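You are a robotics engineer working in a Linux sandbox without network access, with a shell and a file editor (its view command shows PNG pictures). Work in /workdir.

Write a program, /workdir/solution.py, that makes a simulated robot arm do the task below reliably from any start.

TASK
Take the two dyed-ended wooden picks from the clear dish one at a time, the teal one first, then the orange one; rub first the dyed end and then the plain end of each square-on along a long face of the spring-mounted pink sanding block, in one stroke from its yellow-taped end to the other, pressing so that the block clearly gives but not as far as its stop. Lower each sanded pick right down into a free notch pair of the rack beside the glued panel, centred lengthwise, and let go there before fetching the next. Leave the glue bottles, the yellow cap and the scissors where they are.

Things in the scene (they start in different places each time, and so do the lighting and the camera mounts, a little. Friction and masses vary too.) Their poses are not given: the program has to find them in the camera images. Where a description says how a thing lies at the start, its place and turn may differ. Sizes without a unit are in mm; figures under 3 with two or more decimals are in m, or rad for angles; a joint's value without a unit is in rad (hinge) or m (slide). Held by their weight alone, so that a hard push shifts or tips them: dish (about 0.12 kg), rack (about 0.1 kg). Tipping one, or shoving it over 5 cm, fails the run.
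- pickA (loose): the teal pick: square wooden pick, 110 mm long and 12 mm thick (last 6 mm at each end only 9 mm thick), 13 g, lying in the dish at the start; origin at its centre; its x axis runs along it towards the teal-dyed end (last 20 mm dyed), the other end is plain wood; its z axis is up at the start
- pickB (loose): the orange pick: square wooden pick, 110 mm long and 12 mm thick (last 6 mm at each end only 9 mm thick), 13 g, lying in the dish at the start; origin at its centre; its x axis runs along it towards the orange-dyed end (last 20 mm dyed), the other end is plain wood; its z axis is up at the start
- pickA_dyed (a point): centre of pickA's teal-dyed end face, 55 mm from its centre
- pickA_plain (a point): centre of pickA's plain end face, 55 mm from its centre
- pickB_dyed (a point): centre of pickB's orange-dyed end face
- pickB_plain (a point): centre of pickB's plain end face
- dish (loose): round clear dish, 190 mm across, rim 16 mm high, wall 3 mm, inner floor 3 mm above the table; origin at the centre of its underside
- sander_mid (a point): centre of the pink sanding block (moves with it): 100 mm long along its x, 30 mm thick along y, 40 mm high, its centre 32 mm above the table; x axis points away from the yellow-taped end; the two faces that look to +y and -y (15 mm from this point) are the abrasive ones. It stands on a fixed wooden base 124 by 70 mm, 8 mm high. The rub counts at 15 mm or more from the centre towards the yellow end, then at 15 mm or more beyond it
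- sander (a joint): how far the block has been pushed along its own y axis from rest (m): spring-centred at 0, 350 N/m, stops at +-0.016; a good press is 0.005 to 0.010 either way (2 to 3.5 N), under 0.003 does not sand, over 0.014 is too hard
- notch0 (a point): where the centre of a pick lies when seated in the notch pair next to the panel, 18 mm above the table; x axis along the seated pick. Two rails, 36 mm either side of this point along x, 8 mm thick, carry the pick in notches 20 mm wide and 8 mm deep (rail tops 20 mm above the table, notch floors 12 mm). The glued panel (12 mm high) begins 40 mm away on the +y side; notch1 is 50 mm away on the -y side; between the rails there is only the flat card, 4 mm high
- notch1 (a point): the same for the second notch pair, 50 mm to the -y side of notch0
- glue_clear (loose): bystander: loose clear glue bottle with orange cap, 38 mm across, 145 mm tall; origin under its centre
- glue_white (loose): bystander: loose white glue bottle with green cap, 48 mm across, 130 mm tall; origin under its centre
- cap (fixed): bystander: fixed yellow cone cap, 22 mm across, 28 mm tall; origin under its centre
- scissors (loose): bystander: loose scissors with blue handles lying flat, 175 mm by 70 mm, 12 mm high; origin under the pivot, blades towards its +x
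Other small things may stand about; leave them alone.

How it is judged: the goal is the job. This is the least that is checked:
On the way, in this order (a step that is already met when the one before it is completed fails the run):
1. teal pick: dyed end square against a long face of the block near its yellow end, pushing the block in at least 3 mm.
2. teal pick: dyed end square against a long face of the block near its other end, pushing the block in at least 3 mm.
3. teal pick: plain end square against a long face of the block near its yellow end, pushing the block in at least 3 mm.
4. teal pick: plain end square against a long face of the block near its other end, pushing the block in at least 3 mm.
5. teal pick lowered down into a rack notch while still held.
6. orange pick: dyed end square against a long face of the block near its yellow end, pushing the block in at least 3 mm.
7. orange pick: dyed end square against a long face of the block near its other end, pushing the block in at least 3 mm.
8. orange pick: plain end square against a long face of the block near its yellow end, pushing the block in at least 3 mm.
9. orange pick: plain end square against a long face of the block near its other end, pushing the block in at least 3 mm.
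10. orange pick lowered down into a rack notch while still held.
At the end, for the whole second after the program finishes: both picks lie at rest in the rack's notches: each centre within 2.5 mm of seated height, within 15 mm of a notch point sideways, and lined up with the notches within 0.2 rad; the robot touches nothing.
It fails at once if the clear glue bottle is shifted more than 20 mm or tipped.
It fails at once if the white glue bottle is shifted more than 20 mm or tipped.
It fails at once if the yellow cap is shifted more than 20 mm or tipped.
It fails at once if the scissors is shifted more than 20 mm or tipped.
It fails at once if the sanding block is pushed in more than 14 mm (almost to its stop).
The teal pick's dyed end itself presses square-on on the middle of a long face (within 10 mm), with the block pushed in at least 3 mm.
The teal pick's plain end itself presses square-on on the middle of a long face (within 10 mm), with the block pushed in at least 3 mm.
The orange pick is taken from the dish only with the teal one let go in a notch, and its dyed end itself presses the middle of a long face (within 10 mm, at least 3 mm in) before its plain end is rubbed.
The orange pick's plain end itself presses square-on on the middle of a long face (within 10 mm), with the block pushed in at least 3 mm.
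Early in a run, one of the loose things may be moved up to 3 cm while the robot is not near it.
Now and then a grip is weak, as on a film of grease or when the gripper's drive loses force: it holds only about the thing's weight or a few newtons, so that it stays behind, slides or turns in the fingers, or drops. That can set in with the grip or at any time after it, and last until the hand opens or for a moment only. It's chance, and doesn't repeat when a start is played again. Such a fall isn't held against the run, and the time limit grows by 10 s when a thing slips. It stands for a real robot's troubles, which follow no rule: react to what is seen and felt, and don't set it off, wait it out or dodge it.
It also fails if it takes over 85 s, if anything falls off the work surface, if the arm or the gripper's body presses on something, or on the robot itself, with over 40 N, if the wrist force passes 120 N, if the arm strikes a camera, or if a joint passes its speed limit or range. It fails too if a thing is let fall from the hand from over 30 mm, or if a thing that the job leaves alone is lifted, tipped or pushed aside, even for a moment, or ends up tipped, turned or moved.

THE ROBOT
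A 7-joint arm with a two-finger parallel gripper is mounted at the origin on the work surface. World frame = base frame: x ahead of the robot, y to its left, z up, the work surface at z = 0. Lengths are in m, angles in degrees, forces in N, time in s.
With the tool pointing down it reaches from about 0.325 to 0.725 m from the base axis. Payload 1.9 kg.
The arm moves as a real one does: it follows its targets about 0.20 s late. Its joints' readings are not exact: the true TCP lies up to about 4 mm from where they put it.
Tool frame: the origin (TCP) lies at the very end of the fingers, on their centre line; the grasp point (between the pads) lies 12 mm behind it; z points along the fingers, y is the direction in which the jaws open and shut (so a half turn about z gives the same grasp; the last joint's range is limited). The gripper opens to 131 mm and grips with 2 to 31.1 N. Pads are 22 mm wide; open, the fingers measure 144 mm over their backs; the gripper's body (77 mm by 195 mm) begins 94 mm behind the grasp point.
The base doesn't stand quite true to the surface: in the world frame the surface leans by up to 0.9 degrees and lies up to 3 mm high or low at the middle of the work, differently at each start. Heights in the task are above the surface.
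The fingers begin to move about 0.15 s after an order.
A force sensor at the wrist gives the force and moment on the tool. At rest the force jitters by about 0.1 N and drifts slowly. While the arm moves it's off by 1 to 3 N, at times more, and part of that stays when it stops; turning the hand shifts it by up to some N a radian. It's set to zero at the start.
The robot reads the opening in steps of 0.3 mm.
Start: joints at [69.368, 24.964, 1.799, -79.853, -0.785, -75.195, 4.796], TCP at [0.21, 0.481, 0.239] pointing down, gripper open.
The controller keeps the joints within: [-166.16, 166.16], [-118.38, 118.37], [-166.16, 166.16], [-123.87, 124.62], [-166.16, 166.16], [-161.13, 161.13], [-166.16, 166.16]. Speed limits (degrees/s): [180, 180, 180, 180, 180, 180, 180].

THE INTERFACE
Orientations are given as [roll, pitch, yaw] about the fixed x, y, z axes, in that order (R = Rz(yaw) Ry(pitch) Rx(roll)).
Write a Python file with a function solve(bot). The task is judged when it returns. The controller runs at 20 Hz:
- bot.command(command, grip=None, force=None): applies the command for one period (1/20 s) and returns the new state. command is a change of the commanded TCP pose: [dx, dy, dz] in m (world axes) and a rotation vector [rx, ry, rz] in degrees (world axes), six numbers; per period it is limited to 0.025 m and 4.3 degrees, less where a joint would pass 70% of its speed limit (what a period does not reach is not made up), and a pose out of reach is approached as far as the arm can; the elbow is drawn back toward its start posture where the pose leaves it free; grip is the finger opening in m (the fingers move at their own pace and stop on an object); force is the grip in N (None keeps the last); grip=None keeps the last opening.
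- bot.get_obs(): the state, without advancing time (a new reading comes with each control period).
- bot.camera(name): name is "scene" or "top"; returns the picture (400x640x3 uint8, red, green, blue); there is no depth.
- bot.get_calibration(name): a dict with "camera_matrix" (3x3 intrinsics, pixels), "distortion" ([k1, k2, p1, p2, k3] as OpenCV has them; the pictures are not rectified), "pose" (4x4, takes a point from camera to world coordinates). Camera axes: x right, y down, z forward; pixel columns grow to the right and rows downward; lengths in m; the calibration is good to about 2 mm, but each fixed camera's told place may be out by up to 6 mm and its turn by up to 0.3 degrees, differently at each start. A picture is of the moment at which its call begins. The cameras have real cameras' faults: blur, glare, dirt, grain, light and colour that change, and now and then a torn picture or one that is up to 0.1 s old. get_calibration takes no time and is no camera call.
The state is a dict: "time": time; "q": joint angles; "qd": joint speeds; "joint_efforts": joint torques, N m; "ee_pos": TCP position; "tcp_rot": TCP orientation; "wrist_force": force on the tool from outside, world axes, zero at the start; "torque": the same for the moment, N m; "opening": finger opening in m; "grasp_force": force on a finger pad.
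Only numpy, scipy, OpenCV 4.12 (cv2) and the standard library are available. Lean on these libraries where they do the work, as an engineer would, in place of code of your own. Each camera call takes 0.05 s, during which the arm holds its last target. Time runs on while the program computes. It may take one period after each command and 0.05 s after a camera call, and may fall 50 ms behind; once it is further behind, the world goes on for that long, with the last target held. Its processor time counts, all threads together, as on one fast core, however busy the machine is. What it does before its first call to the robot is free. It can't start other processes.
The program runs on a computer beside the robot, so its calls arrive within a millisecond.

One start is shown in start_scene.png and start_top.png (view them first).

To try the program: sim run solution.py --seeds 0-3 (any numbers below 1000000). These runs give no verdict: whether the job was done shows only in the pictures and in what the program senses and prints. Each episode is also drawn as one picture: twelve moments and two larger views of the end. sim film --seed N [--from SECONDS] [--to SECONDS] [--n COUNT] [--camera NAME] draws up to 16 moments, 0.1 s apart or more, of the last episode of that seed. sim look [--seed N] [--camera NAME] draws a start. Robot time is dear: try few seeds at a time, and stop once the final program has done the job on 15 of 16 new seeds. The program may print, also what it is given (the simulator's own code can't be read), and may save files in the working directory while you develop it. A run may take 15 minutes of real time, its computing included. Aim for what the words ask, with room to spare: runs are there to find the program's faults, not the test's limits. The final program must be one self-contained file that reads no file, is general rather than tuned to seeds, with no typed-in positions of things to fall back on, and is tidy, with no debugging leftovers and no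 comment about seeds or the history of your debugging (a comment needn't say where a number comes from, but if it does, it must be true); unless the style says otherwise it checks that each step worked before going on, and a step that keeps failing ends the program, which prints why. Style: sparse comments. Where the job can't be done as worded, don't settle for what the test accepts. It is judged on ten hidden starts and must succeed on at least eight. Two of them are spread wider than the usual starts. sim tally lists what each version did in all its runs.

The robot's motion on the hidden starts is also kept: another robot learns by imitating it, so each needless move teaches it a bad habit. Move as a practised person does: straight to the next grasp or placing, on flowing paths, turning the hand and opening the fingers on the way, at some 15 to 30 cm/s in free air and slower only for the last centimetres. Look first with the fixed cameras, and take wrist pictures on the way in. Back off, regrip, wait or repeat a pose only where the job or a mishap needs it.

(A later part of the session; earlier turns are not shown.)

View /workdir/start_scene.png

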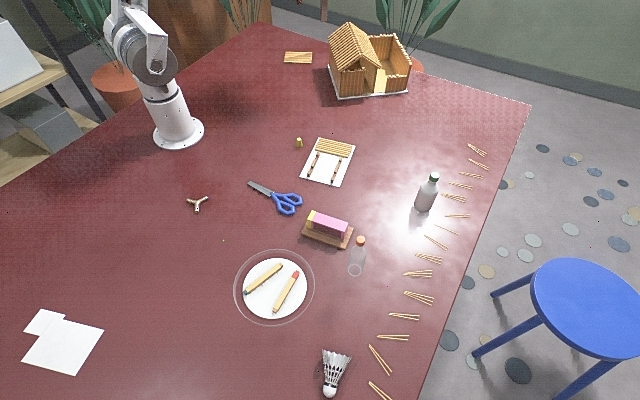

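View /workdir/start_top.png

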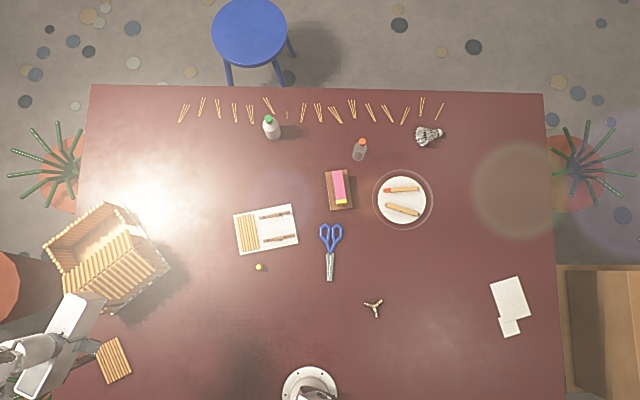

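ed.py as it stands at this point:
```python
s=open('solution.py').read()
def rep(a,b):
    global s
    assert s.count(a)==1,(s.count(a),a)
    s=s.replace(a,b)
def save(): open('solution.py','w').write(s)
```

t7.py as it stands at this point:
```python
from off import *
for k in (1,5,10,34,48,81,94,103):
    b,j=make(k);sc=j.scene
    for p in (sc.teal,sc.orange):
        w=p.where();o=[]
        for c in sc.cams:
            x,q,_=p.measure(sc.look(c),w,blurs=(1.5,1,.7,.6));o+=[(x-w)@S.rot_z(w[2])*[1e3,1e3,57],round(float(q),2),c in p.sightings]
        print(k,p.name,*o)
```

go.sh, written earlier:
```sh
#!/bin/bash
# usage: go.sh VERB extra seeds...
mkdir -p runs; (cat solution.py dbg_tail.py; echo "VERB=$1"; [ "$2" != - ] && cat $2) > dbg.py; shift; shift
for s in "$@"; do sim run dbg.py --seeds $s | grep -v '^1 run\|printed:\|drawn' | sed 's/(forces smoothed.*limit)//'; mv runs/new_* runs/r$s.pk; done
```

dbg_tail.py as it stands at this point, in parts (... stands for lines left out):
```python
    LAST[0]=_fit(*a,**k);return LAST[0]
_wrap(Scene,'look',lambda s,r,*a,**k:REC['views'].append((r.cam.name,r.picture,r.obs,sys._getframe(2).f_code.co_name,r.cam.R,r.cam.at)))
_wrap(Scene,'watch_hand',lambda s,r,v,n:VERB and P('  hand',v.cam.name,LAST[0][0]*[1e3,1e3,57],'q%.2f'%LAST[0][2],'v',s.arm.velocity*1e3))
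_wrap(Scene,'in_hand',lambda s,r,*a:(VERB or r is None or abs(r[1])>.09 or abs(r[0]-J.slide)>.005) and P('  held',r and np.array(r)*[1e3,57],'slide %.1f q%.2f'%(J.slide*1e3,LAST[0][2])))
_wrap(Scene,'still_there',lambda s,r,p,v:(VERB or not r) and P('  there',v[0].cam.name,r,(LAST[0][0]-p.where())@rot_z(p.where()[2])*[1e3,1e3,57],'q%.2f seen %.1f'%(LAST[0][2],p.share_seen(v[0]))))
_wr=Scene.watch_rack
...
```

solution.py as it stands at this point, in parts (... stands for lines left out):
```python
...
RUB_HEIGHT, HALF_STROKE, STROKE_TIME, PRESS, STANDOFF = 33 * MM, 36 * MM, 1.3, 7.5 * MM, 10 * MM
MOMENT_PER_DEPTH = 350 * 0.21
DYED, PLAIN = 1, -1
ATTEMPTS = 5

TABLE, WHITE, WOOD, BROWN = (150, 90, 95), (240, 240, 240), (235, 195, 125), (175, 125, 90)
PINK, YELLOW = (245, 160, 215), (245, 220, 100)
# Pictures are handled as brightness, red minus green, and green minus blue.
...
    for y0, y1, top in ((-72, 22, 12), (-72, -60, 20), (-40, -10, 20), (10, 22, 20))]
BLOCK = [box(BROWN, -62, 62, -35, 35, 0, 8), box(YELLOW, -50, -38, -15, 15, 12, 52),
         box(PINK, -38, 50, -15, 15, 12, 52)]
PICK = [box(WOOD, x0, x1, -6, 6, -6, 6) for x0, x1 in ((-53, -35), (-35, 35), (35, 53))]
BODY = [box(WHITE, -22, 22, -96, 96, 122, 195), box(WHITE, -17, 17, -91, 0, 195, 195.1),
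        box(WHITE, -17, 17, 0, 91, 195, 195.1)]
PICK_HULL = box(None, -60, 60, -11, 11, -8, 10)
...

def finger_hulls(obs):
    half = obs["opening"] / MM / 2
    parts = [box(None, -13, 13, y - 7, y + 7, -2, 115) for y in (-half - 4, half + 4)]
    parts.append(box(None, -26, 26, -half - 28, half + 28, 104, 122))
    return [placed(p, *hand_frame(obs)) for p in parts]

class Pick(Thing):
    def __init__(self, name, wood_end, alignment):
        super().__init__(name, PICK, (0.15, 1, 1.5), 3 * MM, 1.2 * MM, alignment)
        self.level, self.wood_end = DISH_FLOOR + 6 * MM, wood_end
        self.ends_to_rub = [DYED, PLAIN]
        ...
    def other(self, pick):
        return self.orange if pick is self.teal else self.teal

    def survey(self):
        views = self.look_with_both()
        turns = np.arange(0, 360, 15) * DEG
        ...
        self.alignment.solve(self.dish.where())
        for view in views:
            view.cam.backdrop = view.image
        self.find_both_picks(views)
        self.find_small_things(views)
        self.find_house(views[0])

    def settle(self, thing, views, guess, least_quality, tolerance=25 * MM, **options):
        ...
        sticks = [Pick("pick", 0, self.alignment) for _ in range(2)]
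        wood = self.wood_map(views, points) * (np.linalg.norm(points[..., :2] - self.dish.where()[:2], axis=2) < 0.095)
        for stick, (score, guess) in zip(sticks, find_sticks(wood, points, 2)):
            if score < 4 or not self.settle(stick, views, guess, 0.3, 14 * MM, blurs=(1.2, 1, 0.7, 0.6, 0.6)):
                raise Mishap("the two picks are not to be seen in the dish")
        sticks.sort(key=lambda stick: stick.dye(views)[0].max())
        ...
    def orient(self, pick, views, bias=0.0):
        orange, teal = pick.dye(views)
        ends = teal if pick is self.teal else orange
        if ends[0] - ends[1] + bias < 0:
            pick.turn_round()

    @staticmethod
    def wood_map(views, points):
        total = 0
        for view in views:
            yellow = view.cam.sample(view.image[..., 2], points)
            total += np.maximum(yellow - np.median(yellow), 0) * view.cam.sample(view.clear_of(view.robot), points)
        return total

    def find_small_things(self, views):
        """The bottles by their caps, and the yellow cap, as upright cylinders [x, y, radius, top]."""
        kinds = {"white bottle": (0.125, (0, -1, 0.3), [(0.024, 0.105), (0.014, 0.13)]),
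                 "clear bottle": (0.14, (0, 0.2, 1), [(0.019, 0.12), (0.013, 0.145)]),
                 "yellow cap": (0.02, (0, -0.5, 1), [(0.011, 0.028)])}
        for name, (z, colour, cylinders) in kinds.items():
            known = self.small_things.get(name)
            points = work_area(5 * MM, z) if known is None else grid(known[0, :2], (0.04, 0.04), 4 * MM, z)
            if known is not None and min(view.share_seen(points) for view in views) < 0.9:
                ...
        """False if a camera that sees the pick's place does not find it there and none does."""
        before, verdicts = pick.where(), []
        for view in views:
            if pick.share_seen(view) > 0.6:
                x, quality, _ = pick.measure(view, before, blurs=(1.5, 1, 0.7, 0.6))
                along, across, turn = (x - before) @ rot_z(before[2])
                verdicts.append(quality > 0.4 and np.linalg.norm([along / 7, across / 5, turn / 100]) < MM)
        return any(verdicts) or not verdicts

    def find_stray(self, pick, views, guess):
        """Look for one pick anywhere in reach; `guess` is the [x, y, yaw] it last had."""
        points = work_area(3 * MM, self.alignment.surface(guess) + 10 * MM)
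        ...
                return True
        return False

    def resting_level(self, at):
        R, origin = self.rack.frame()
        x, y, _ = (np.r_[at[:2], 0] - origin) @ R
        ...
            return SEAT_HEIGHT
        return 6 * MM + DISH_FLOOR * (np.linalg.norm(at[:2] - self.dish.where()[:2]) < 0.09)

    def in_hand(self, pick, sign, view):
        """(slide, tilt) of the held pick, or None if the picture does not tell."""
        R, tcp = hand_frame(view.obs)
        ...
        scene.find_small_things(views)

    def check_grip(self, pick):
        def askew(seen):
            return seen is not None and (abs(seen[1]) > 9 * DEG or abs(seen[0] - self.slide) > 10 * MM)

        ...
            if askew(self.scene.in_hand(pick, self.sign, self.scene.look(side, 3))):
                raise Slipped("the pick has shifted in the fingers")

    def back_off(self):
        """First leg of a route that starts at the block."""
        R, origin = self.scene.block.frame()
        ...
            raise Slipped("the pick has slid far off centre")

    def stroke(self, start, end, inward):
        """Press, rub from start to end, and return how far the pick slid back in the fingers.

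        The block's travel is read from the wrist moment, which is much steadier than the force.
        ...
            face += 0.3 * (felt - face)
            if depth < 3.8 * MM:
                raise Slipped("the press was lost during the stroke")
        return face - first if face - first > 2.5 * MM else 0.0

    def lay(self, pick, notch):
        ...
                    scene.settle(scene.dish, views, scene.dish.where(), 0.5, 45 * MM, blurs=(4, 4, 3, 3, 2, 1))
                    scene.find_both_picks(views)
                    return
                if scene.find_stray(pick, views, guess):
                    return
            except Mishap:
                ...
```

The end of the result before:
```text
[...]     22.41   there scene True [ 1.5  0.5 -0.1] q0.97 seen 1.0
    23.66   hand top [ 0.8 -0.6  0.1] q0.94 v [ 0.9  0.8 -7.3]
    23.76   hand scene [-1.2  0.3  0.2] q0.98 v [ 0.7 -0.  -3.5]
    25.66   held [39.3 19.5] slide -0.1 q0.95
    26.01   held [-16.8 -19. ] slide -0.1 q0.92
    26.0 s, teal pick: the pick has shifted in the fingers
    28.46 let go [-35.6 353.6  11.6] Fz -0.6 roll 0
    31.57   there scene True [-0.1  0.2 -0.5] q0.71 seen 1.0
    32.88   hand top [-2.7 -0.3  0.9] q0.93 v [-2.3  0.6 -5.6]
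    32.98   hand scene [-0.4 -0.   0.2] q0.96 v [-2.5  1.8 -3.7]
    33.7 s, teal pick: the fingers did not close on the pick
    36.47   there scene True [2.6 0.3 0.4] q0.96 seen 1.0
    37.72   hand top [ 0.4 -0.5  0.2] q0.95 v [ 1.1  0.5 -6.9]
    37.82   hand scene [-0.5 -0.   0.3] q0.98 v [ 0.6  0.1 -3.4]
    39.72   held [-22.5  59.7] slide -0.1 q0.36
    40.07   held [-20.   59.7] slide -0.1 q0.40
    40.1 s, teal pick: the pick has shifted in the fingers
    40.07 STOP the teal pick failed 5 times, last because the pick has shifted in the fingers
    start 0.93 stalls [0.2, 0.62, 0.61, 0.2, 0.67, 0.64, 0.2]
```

```bash
cd /workdir; ls -t pics | head; cat > show.py <<'E'
import sys,pickle,numpy as np,cv2,solution as S
def views(seed):
    r=pickle.load(open(f'runs/r{seed}.pk','rb'));out=[]
    for n,pic,o,who,R,at in r['views']:
        c=S.Camera(n,r['cal'][n]);c.R,c.at=R,at;c.backdrop=r['back'][n];v=S.View(c,pic,o);v.who=who;out.append(v)
    return r,out
if __name__=='__main__':
  t=[]
  for seed in sys.argv[2].split(','):
    r,V=views(seed)
    for v in V:
        if sys.argv[1]!='all' and v.who not in sys.argv[1].split(','):continue
        if len(sys.argv)>3 and not float(sys.argv[3])<=v.obs['time']<=float(sys.argv[4]):continue
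        u=v.cam.project(v.obs['ee_pos']+[0,0,.02])
        f=lambda im:cv2.resize(cv2.getRectSubPix(im,(106,106),tuple(u)),None,fx=3,fy=3,interpolation=cv2.INTER_CUBIC)
        im=f(v.picture);m=f(v.clear_of(v.robot)*255)
        cv2.drawContours(im,cv2.findContours(np.uint8(m<128),cv2.RETR_LIST,1)[0],-1,(0,255,0))
        cv2.putText(im,'%s %.1f %s'%(seed,v.obs['time'],v.who),(3,14),0,.5,(255,255,0));t.append(im)
  t+=[t[0]*0]*(-len(t)%6)
  cv2.imwrite('o.png',np.vstack([np.hstack(t[i:i+6]) for i in range(0,len(t),6)])[...,::-1])
E
python3 show.py all 13 3 34; cp pics/$(ls -t pics | grep _3.png| head -1) f.png
```

View /workdir/o.png

View /workdir/f.png

```text
film_124_13.png
film_123_3.png
film_50_13.png
```

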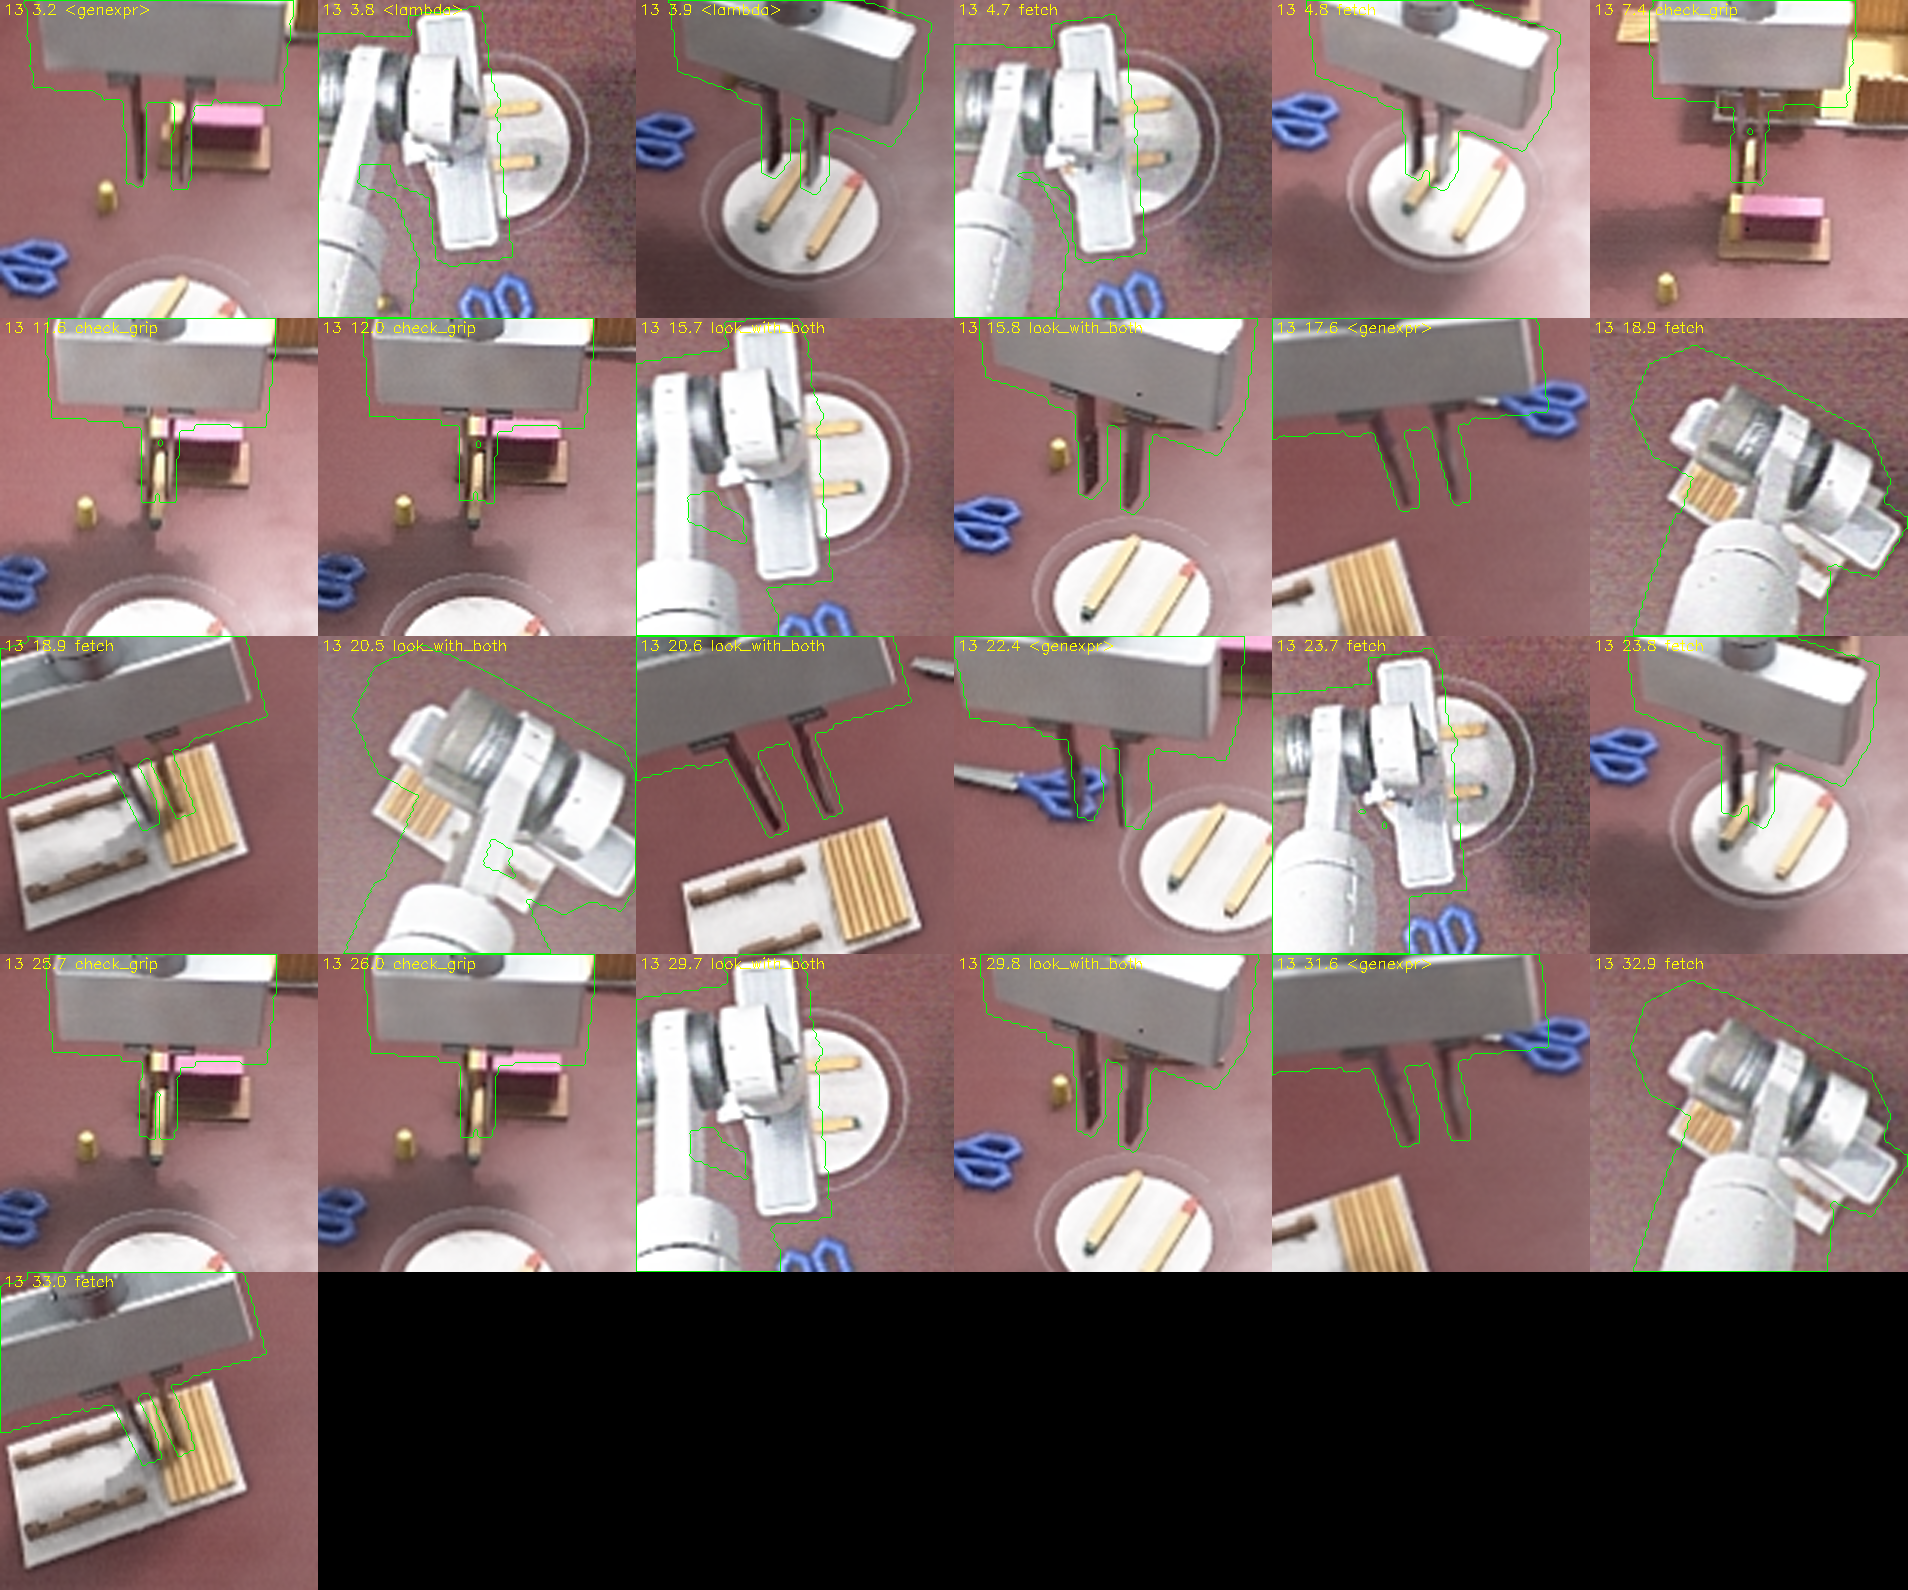

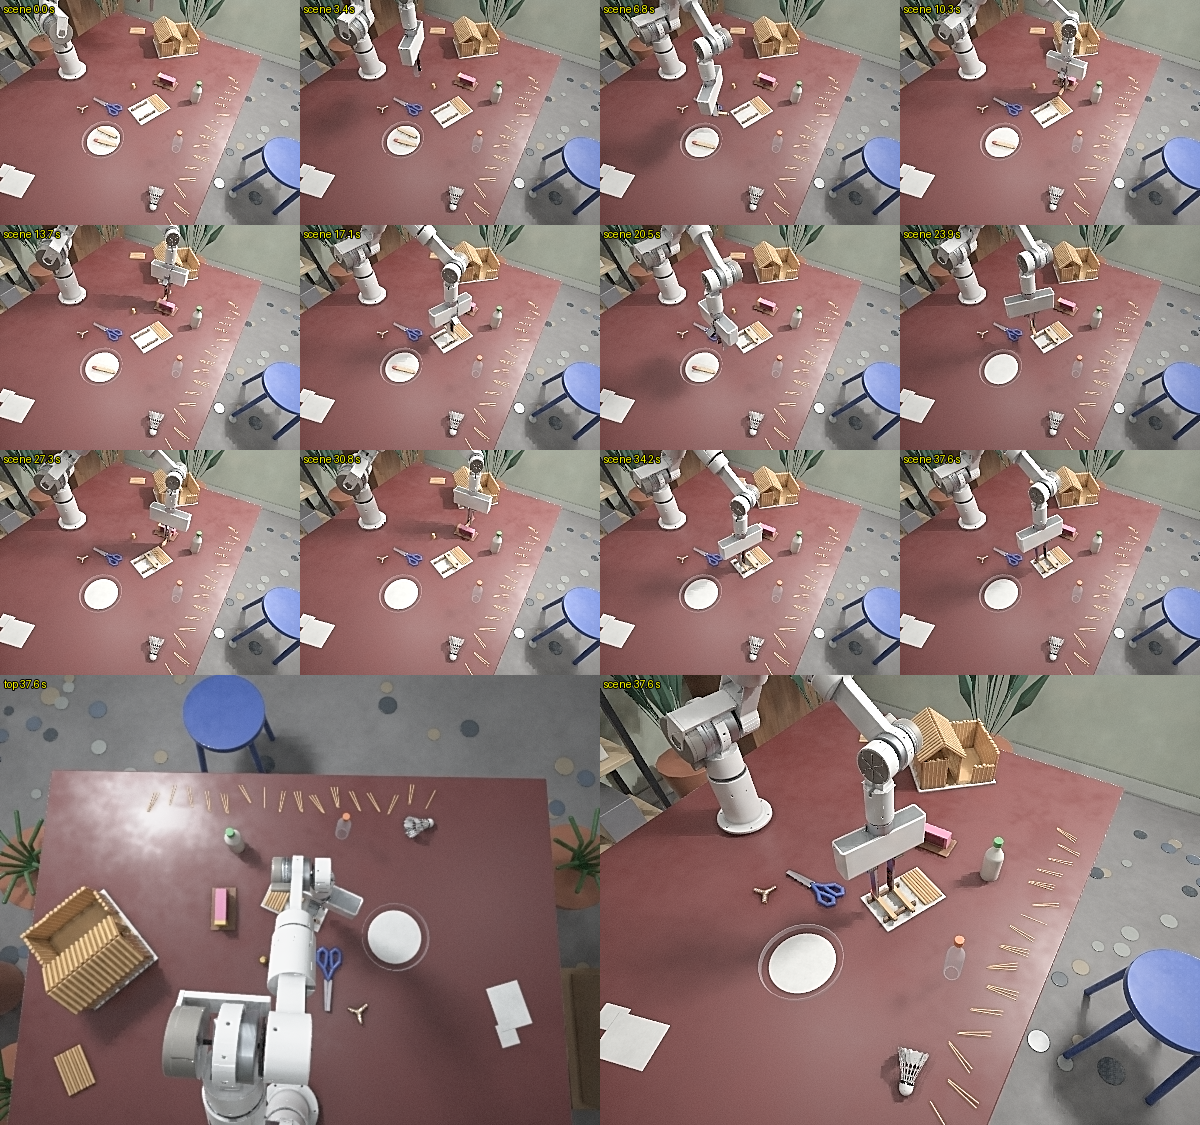

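```bash
cd /workdir; python3 - <<'E'
from ed import *
import ed
def between(a,b,new):
    i=ed.s.index(a);j=ed.s.index(b,i);ed.s=ed.s[:i]+new+ed.s[j:]
rep('''PICK = [box(WOOD, x0, x1, -6, 6, -6, 6) for x0, x1 in ((-53, -35), (-35, 35), (35, 53))]
''','''STICK = [box(WOOD, x0, x1, -6, 6, -6, 6) for x0, x1 in ((-53, -35), (-35, 35), (35, 53))]
''')
rep('''    parts = [box(None, -13, 13, y - 7, y + 7, -2, 115) for y in (-half - 4, half + 4)]''','''    parts = [box(None, -11, 11, y - 3, y + 3, 0, 115) for y in (-half - 4.5, half + 4.5)]''')
rep('''super().__init__(name, PICK,''','''super().__init__(name, STICK,''')
between("        self.find_both_picks(views)\n        self.find_small","        self.find_small",'''        self.find_both_picks(views)
        self.find_house(views[0])
''')
rep('''        self.find_small_things(views)
        self.find_house(views[0])
''','''        self.find_small_things(views)
''')
rep('''        if ends[0] - ends[1] + bias < 0:
            pick.turn_round()
''','''        if ends[0] - ends[1] + bias < 0:
            pick.turn_round()
        split = pick.wood_end / MM
        pick.parts = [box(WOOD, -54, split, -6, 6, -6, 6), box(WOOD, split, 54.5, -5, 5, -6, 5)]
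        self.settle(pick, views, pick.where(), 0.3, 14 * MM, blurs=(1.5, 1.5, 1, 1, 0.6, 0.6))
''')
between("    @staticmethod\n    def wood_map","    def find_small_things",'''    @staticmethod
    def wood_map(views, points, only_new=False):
        """Yellowness of the surface at `points`, averaged over the cameras that see them."""
        total, count = 0, 0
        for view in views:
            yellow = view.cam.sample(view.image[..., 2], points)
            yellow = yellow - np.median(yellow)
            if only_new:
                before = view.cam.sample(cv2.dilate(view.cam.backdrop[..., 2], None), points)
                yellow -= np.maximum(before - np.median(before), 0)
            seen = view.cam.sample(view.clear_of(view.robot), points)
            total, count = total + np.maximum(yellow, 0) * seen, count + seen
        return total / np.maximum(count, 1)

''')
rep("if score < 4 or not","if score < 2 or not")
between("    def find_stray","    def resting_level",'''    def find_stray(self, pick, views, guess, radius):
        """Look for one pick within `radius` of the [x, y, yaw] it last had."""
        for view in views:
            self.watch_rack(view)
        points = grid(guess[:2], (radius, radius), 3 * MM, self.alignment.surface(guess) + 12 * MM)
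        in_dish = np.linalg.norm(points[..., :2] - self.dish.where()[:2], axis=2) < 0.1
        wood = np.where(in_dish, self.wood_map(views, points), self.wood_map(views, points, only_new=True))
        for thing, middle, reach in ((self.other(pick), 0, (0.06, 0.016)), (self.rack, 0.066, (0.062, 0.036))):
            R, at = thing.frame()
            wood[(abs((points - at) @ R[:, :2] - [0, middle]) < reach).all(2)] = 0
        wood[np.linalg.norm(points[..., :2], axis=2) > REACH + 0.06] = 0
        pick.parts = STICK
        for score, start in find_sticks(wood, points, 2):
            pick.level = self.resting_level(start)
            clear = [v for v in views if v.share_seen(placed(PICK_HULL, rot_z(start[2]), np.r_[start[:2], 0])) > 0.8]
            if score > 10 and self.settle(pick, clear, start, 0.6, blurs=(2, 1.5, 1, 0.7, 0.6, 0.6)):
                self.orient(pick, clear, 8 * np.cos(pick.where()[2] - guess[2]))
                return True
        return False

''')
between("    def in_hand","\n\n# ------",'''    def grip_scores(self, pick, sign, view):
        """How much wood the picture shows along the held pick for each of TILTS and SLIDES."""
        R, tcp = hand_frame(view.obs)
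        cam = view.cam
        hidden = view.robot + [placed(BLOCK_HULL, *self.block.frame()),
                               placed(PICK_HULL, *self.other(pick).frame())]
        now, behind = (woodiness(cv2.blur(image, (3, 3))) for image in (view.image, cam.backdrop))
        around = grid(tcp[:2], (0.1, 0.1), 0.02, 0)
        now, behind = (image - np.median(cam.sample(image, around)) for image in (now, behind))
        evidence = np.float32(np.clip((now - 0.09) / 0.1, -1, 2) * view.clear_of(hidden) * (behind < 0.1))
        along = sign * np.linspace(-HALF_PICK, pick.wood_end, 26) + SLIDES[:, None]
        axes = np.outer(np.cos(TILTS), R[:, 0]) + np.outer(np.sin(TILTS), R[:, 2])
        points = tcp + TIP_BELOW_PICK * R[:, 2] + along[..., None] * axes[:, None, None]
        lengths = np.linalg.norm(np.ptp(cam.project(points), axis=2), axis=2)
        return cam.sample(evidence, points).mean(2) * lengths / lengths[abs(TILTS).argmin()].mean()

    def askew(self, pick, sign, slide, view):
        """True if another lie of the held pick explains the picture clearly better."""
        scores = self.grip_scores(pick, sign, view)
        expected = scores[abs(TILTS) < 5 * DEG][:, abs(SLIDES - slide) < 6 * MM].max(initial=-1)
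        return expected < 0.7 * scores.max() - 0.15
''')
rep('''ATTEMPTS = 5
''','''ATTEMPTS = 5
TILTS, SLIDES = np.arange(-76, 77, 4) * DEG, np.arange(-39, 40, 3) * MM
''')
between("        def askew(seen)","    def back_off",'''        scene, side = self.scene, self.scene.cams[1]
        if scene.askew(pick, self.sign, self.slide, scene.look(side)):
            self.arm.hold(0.3)
            if scene.askew(pick, self.sign, self.slide, scene.look(side, 3)):
                raise Slipped("the pick has shifted in the fingers")

''')
rep("return face - first if face - first > 2.5 * MM else 0.0","return face - STANDOFF")
rep("and return how far the pick slid back in the fingers.","and return how much further off than expected the face was.")
rep("if pick.share_seen(view) > 0.6:","if pick.share_seen(view) > 0.5:")
rep("scene.find_stray(pick, views, guess):","scene.find_stray(pick, views, guess, 0.45 if swing else 0.16):")
save()
s=open('dbg_tail.py').read()
i=s.index("_wrap(Scene,'in_hand'");j=s.index("\n",i)
s=s[:i]+'''_gs=Scene.grip_scores
def gs(s,p,sg,v):
    r=_gs(s,p,sg,v);i,j=np.unravel_index(r.argmax(),r.shape);e=r[abs(TILTS)<5*DEG][:,abs(SLIDES-J.slide)<6*MM].max(initial=-1)
    REC['ev'].append(('held',now(),r,J.slide))
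    if VERB or e<.8*r.max()-.05:P('  held exp %.2f best %.2f at tilt %d slide %d (%.1f)'%(e,r.max(),TILTS[i]/DEG,SLIDES[j]*1e3,J.slide*1e3))
    return r
Scene.grip_scores=gs
_wrap(Alignment,'add_hand',lambda s,r,c,*a:REC['ev'].append(('hand',now(),c.name,a)))
_wrap(Alignment,'add_landmark',lambda s,r,i,c,*a:REC['ev'].append(('lm',0,i,c.name,a)))'''+s[j:]
open('dbg_tail.py','w').write(s)
E
grep -n "def survey" -A26 solution.py | tail -9; export OMP_NUM_THREADS=1; python3 t7.py; ./go.sh 1 - 13 11 23 22
```

```text
509-        self.find_both_picks(views)
510-        self.find_house(views[0])
511-        self.find_small_things(views)
512-
513-    def settle(self, thing, views, guess, least_quality, tolerance=25 * MM, **options):
514-        sightings = {}
515-        for view in views:
516-            x, quality, sighting = thing.measure(view, guess, **options)
517-            if quality > least_quality and np.linalg.norm((x - guess)[:2]) < tolerance:
1 teal pick [ 1.  -0.3 -0.2] 0.98 True [-1.   0.5  0.1] 0.96 True
1 orange pick [ 1.4  0.3 -0.3] 0.97 True [-0.9 -0.3  0.2] 0.95 True
5 teal pick [-0.5  0.2 -0.6] 0.97 True [0.5 0.9 0.8] 0.56 True
5 orange pick [ 0.6  1.5 -0.3] 0.92 True [-0.1 -1.5  0. ] 0.81 True
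10 teal pick [ 0.4  0.2 -0.3] 0.96 True [-1.2 -0.8  0.8] 0.81 True
10 orange pick [ 0.5  0.5 -0. ] 0.97 True [-0.4 -0.4  0.5] 0.87 True
34 teal pick [-0.3  0.1 -0.1] 0.94 True [ 0.2 -0.1  0.2] 0.94 True
34 orange pick [ 0.7  0.1 -0.3] 0.94 True [-0.4 -0.6  0.3] 0.93 True
48 teal pick [-0.8  0.4 -0.2] 0.92 True [ 2.  -0.2  0.4] 0.93 True
48 orange pick [ 0.9 -0.2 -0.2] 0.96 True [-1.2 -0.3  0.6] 0.9 True
81 teal pick [-0.5  0.1 -0.4] 0.99 True [-0.1  0.1  0.3] 0.96 True
81 orange pick [ 0.1  0.  -0. ] 0.99 True [-0.2  0.  -0.1] 0.96 True
94 teal pick [-0.1  0.7 -0.3] 0.98 True [-0.2 -1.9  1. ] 0.88 True
94 orange pick [-0.6 -1.9  0.1] 0.97 True [ 0.9  5.  -0.7] 0.84 True
103 teal pick [ 1.7 -0.4 -0. ] 0.98 True [-2.3  0.4  0. ] 0.97 True
103 orange pick [-1.4  0.5  0.2] 0.97 True [ 2.1 -0.3  0.1] 0.95 True
seed 13: ran (38.31 s, 0.86 s of it while the program computed)
  peaks : {'wrist_N': 17.92, 'joint_speed': 0.34}
    3.40   there scene True [-0.5 -0.5  0.1] q0.96 seen 1.0
    3.95   hand top [5.6 1.7 0.2] q0.97 v [  11.8  -16.3 -145.6]
    4.10   hand scene [-4.   2.9  0.6] q0.98 v [  1.9  -5.9 -81.8]
    4.75 touch-pred 2.1
    4.90   hand top [0.8 0.1 0.2] q0.96 v [-0.3  0.2  2.3]
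    5.00   hand scene [-2.8  2.9  0.3] q0.98 v [-34.5  -4.9  -0.3]
    7.60   held exp 0.61 best 0.63 at tilt 68 slide 18 (1.2)
    9.95 stroke depth 6.3..7.8 face err 2.2 -> 1.3 slope 1.00 roll 0
    11.80   held exp 0.33 best 0.35 at tilt -59 slide -18 (-0.2)
    13.95 stroke depth 6.3..7.6 face err -0.8 -> 0.0 slope 0.94 roll 0
    13.95   RACK moved top [ -6.3 -27.1  -0.1]
    17.11   hand top [-4.5 -4.7 -0.4] q0.92 v [ -27.2  -76.  -115.8]
    17.26   hand scene [-4.3 -1.  -0. ] q0.96 v [-14.6   0.1 -99.3]
    17.36   held exp 0.55 best 0.55 at tilt 12 slide 15 (-0.3)
    18.21 let go [ 1.4  1.1 17.7] Fz 13.3 roll 0
    19.31   there scene True [ 3.3 -0.5 -0.1] q0.89 seen 0.9
    21.01   there scene True [ 0.5 -3.7 -1.2] q0.83 seen 1.0
    22.26   hand top [-0.3 -0.   0. ] q0.90 v [ 0.9 -0.2 -6.7]
    22.36   hand scene [-1.5  0.1  0.3] q0.99 v [ 0.2  0.4 -5.7]
    24.36   held exp 0.53 best 0.54 at tilt -59 slide -15 (0.1)
    26.51 stroke depth 6.4..7.8 face err -1.8 -> -1.1 slope 0.97 roll 0
    28.36   held exp 0.56 best 0.57 at tilt 68 slide -6 (-1.1)
    30.71 stroke depth 6.4..7.6 face err 0.4 -> -0.5 slope 1.00 roll 0
    34.46   hand top [-1.5 -2.2  0.9] q0.82 v [ -12.7  -64.9 -123.7]
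    34.61   hand scene [-2.3  0.2 -0.1] q0.96 v [ -4.7  -4.9 -90.7]
    34.71   held exp 0.83 best 0.84 at tilt 4 slide 9 (-0.7)
    35.46 let go [  1.2 -49.4  19.7] Fz 15.5 roll 0
    36.56   there scene True [-3.4  0.8  0.7] q0.91 seen 0.8
    36.56 DONE
    start 1.10 stalls [0.21, 0.15]
seed 11: ran (59.08 s, 1.28 s of it while the program computed)
  peaks : {'wrist_N': 18.93, 'joint_speed': 0.4}
    3.10   there scene True [ 0.4 -0.8 -0.2] q0.95 seen 1.0
    3.65   hand top [ 3.  -4.8 -1.9] q0.98 v [  21.5    5.4 -135. ]
    3.80   hand scene [-7.4  3.6  1.4] q0.92 v [  0.6  -4.1 -83.4]
    4.50 touch-pred -0.4
    4.65   hand top [-1.8  0.3  1.2] q0.97 v [-0.1  0.6  0.6]
    4.75   hand scene [ 2.7 -2.8 -0.1] q0.90 v [11.7 -4.2  0.8]
    8.40   held exp 0.31 best 0.31 at tilt 8 slide -3 (0.0)
    10.70 stroke depth 6.3..7.7 face err 0.3 -> -0.0 slope 0.90 roll 0
    12.55   held exp 0.54 best 0.57 at tilt 4 slide 39 (0.1)
    14.80 stroke depth 6.3..7.8 face err -0.3 -> -0.5 slope 0.89 roll 0
    16.60   hand top [-3.1 -5.4  0.3] q0.94 v [ -11.    36.  -111.8]
    16.75   hand scene [-5.9  3.4  0.2] q0.96 v [-19.    8.2 -99.6]
    16.85   held exp 0.53 best 0.57 at tilt 20 slide 30 (0.6)
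    17.5 s, teal pick: landed on the rails
    18.00   hand top [-0.1 -1.1 -0.2] q0.95 v [ 7.2 -2.8 22.6]
    18.00   hand scene [-3.3  3.9  0.2] q0.91 v [ 7.2 -2.8 22.6]
    18.8 s, teal pick: landed on the rails
    19.25   hand top [ 0.6 -0.8 -0.1] q0.95 v [ 7.8 -3.5 22.7]
    19.25   hand scene [-1.3  2.   0.4] q0.90 v [ 7.8 -3.5 22.7]
    20.0 s, teal pick: landed on the rails
    20.50   hand top [-2.1 -0.3  1.8] q0.97 v [ 7.2 -5.1 23.5]
    20.50   hand scene [-0.   0.9  0.5] q0.90 v [ 7.2 -5.1 23.5]
    21.3 s, teal pick: the pick does not go down into the notches
    24.30 let go [-44.1 355.4  12.5] Fz -0.1 roll 0
    25.55   RACK moved top [-8.  24.9  0.5]
    27.06   there scene False [15.4  4.8  2.4] q0.35 seen 1.0
    27.06   there top False [-3.6 -6.9 -6.3] q0.70 seen 0.9
    27.06   there scene False [15.7  4.7  2.1] q0.37 seen 1.0
    27.06   there top False [  2.1  -1.1 -17.2] q0.57 seen 0.9
    27.1 s, teal pick: the pick is no longer where it was seen
    29.12   there scene True [-1.8 -0.1 -0.1] q0.95 seen 1.0
    30.38   hand top [1.2 0.7 0.6] q0.98 v [ 1.6 -0.5 -6.8]
    30.48   hand scene [ 1.  -3.7  0.2] q0.83 v [-0.   0.2 -3.7]
    32.88   hand top [-8.2  1.5  7.2] q0.94 v [ -35.6  -52.4 -130.9]
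    33.02   hand scene [-0.8  1.3  0.6] q0.95 v [-10.4  -4.7 -84.5]
    33.12   held exp 0.60 best 0.61 at tilt 8 slide 9 (-0.1)
    33.7 s, teal pick: landed on the rails
    34.23   hand top [ 3.3 -3.2 -1.6] q0.94 v [-13.4   3.6   4.8]
    34.23   hand scene [-0.8  1.3  0.6] q0.95 v [-13.4   3.6   4.8]
    35.1 s, teal pick: landed on the rails
    35.58   hand top [ 1.9 -2.4 -0.8] q0.91 v [-17.4   4.2   6.1]
    35.58   hand scene [-0.6  1.   0.6] q0.95 v [-17.4   4.2   6.1]
    36.4 s, teal pick: landed on the rails
    36.92   hand top [ 7.4 -5.3 -5. ] q0.96 v [-7.3 15.9  7.2]
    36.92   hand scene [-0.4  1.   0.7] q0.95 v [-7.3 15.9  7.2]
    37.8 s, teal pick: the pick does not go down into the notches
    40.77 let go [-23.  336.3  16.1] Fz -0.6 roll 0
    42.61   there scene True [0.1 0.1 0.1] q0.96 seen 1.0
    43.91   hand top [ 0.7  0.5 -0.3] q0.98 v [ 0.2  0.9 -4.5]
    44.01   hand scene [ 1.6 -1.  -0.4] q0.88 v [-1.4  0.2 -3.7]
    46.41   hand top [-2.4 -0.5  2.5] q0.96 v [ -38.2  -58.8 -130.4]
    46.56   hand scene [-0.6  0.9  0.8] q0.96 v [-11.1  -4.9 -86.7]
    46.66   held exp 0.66 best 0.69 at tilt 12 slide 15 (-0.2)
    47.3 s, teal pick: landed on the rails
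    47.81   hand top [-5.1  3.   4.5] q0.94 v [-14.4   2.1   8.7]
    47.81   hand scene [-0.4  0.8  0.7] q0.95 v [-14.4   2.1   8.7]
    48.7 s, teal pick: landed on the rails
    49.16   hand top [-5.1  1.2  3.8] q0.92 v [-12.8   2.4  10.2]
    49.16   hand scene [-0.3  0.7  0.7] q0.95 v [-12.8   2.4  10.2]
    50.1 s, teal pick: landed on the rails
    50.56   hand top [ 3.9 -1.4 -2.1] q0.93 v [-10.7   8.1  10.5]
    50.56   hand scene [-0.4  0.6  0.7] q0.95 v [-10.7   8.1  10.5]
    51.5 s, teal pick: the pick does not go down into the notches
    54.41 let go [-22.2 336.7  15.5] Fz 0.7 roll 0
    57.10   there scene False [15.2  3.4  1.5] q0.35 seen 1.0
    57.10   there top False [-6.3 -7.3 -5.6] q0.72 seen 0.9
    57.10   there scene False [14.5  3.2  1.4] q0.37 seen 1.0
    57.10   there top False [  0.4   1.2 -12.3] q0.56 seen 0.9
    57.1 s, teal pick: the pick is no longer where it was seen
    57.10 STOP the teal pick failed 5 times, last because the pick is no longer where it was seen
    start 1.05 stalls [0.15, 0.15, 0.15, 0.15, 0.51, 0.25, 0.47, 0.15, 0.15, 0.15, 0.15, 0.43, 0.15, 0.15, 0.15, 0.15, 0.44, 0.25]
seed 23: ran (40.15 s, 0.9 s of it while the program computed)
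  peaks : {'wrist_N': 19.6, 'joint_speed': 0.42}
    2.80   there scene True [0.1 1.2 0.3] q0.90 seen 1.0
    3.35   hand top [ 4.6 -0.6 -0.9] q0.98 v [  14.3  -15.  -152.5]
    3.50   hand scene [-1.8  2.7 -1.6] q0.96 v [ -3.3  -0.2 -85.7]
    4.15 touch-pred 1.1
    4.30   hand top [ 1.7  0.7 -2. ] q0.94 v [-0.4  0.   0.7]
    4.40   hand scene [-1.4  1.  -1.3] q0.94 v [ 17.2 -13.4   1. ]
    6.80   held exp 0.82 best 0.82 at tilt -4 slide 0 (-0.6)
    9.00 stroke depth 6.3..7.2 face err -3.8 -> -4.0 slope 1.04 roll -7
    12.50   held exp 0.73 best 0.73 at tilt 4 slide 0 (-4.5)
    14.60 stroke depth 6.1..7.7 face err -8.7 -> -9.6 slope 0.94 roll 7
    14.60   RACK moved top [ 10.7 -21.7   0. ]
    17.30   hand top [-4.6 -4.9 -0.9] q0.93 v [ -52.6  -44.  -113.9]
    17.45   hand scene [-5.3 -1.8 -0.2] q0.99 v [ -27.6    3.  -107. ]
    17.55   held exp 0.78 best 0.80 at tilt -52 slide 3 (5.1)
    18.20 let go [-3.6  0.  20.3] Fz 11.0 roll 0
    19.30   there scene True [4.4 0.3 0.3] q0.84 seen 1.0
    21.20   there scene True [-3.8  1.4  0.5] q0.96 seen 0.9
    22.45   hand top [-1.2 -1.4 -0.2] q0.98 v [-0.8  1.2 -7. ]
    22.55   hand scene [-4.1  2.3  1.7] q0.83 v [ 3.4  1.6 -1.6]
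    25.45   held exp 0.69 best 0.69 at tilt 0 slide 0 (0.8)
    27.85 stroke depth 6.3..7.8 face err 0.4 -> -0.6 slope 0.90 roll 7
    31.35   held exp 0.77 best 0.77 at tilt -4 slide 6 (1.3)
    33.50 stroke depth 6.1..7.4 face err -4.2 -> -4.2 slope 1.05 roll -7
    36.30   hand top [-2.3  0.8  0. ] q0.82 v [ -55.3  -30.  -132. ]
    36.45   hand scene [-2.2  0.6 -0.2] q0.98 v [-10.8   0.6 -84.8]
    36.55   held exp 0.86 best 0.90 at tilt -48 slide -12 (-3.0)
    37.30 let go [  4.1 -50.3  21.5] Fz 7.9 roll 0
    38.40   there scene True [ 1.  -0.5  0.2] q0.88 seen 1.0
    38.40 DONE
    start 1.15 stalls [0.2, 0.15]
seed 22: ran (40.22 s, 0.97 s of it while the program computed)
  peaks : {'wrist_N': 12.22, 'joint_speed': 0.37}
    3.48   there scene True [-0.1  0.8  0. ] q0.97 seen 1.0
    4.03   hand top [ 2.5 -1.9  0.1] q0.90 v [  12.9  -12.5 -135.5]
    4.17   hand scene [-3.2  5.5  0.1] q0.95 v [  1.6  -6.5 -78.4]
    4.92 touch-pred -0.3
    5.08   hand top [-0.3 -0.5 -0. ] q0.84 v [-0.7  0.6  1.9]
    5.17   hand scene [-2.5  3.2 -0.1] q0.92 v [-38.9   5.3  -1.3]
    7.67   held exp 0.48 best 0.50 at tilt 4 slide 39 (0.6)
    10.18 stroke depth 5.8..6.4 face err -2.0 -> -2.0 slope 0.97 roll 0
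    12.03   held exp 0.29 best 0.30 at tilt 8 slide 6 (2.5)
    14.07 stroke depth 6.6..8.7 face err -1.0 -> -0.4 slope 1.05 roll 0
    14.07   RACK moved top [ 17.1 -10.6  -0. ]
    17.62   hand top [ 1.6 -8.  -2.3] q0.89 v [   7.5   83.9 -120.2]
    17.77   hand scene [-0.5  0.1 -0.3] q0.89 v [ 10.8  -7.2 -91.7]
    17.88   held exp 0.67 best 0.68 at tilt -8 slide -3 (2.1)
    18.82 let go [-0.8  0.8 17.7] Fz 6.1 roll 0
    19.93   there scene True [-1.3 -2.2 -2.4] q0.72 seen 1.0
    20.93   there scene False [ 1.  -6.  -1.3] q0.87 seen 1.0
    20.93   there top False [-0.9 -9.2  0.1] q0.95 seen 1.0
    20.93   there scene False [ 1.2 -5.9 -1.5] q0.87 seen 1.0
    20.93   there top False [-0.3 -8.7 -0.1] q0.97 seen 1.0
    20.9 s, orange pick: the pick is no longer where it was seen
    22.29   there scene True [ 0.2 -0.  -0.1] q0.97 seen 1.0
    23.59   hand top [ 0.4 -1.2  0.8] q0.82 v [ 0.3  0.  -0.6]
    23.69   hand scene [-2.3  1.6 -0.3] q0.96 v [-12.4   5.6  -1.4]
    26.89   held exp 0.48 best 0.49 at tilt -8 slide -6 (-0.1)
    29.04 stroke depth 6.6..8.8 face err 1.1 -> 1.6 slope 1.02 roll 0
    30.89   held exp 0.70 best 0.73 at tilt -8 slide -39 (-1.8)
    33.39 stroke depth 6.1..6.8 face err -0.1 -> -0.5 slope 0.90 roll 0
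    36.24   hand top [ 1.  -1.7 -0.6] q0.85 v [  26.6   65.6 -122.5]
    36.39   hand scene [-1.2  2.1 -0.3] q0.92 v [  8.2   0.3 -84.1]
    36.49   held exp 0.55 best 0.55 at tilt 0 slide 3 (-2.4)
    37.29 let go [  3.6 -50.2  18.3] Fz 3.4 roll -9
    38.39   there scene True [3.6 0.6 4. ] q0.69 seen 1.0
    38.39 DONE
    start 1.12 stalls [0.15, 0.25, 0.42, 0.15]
```

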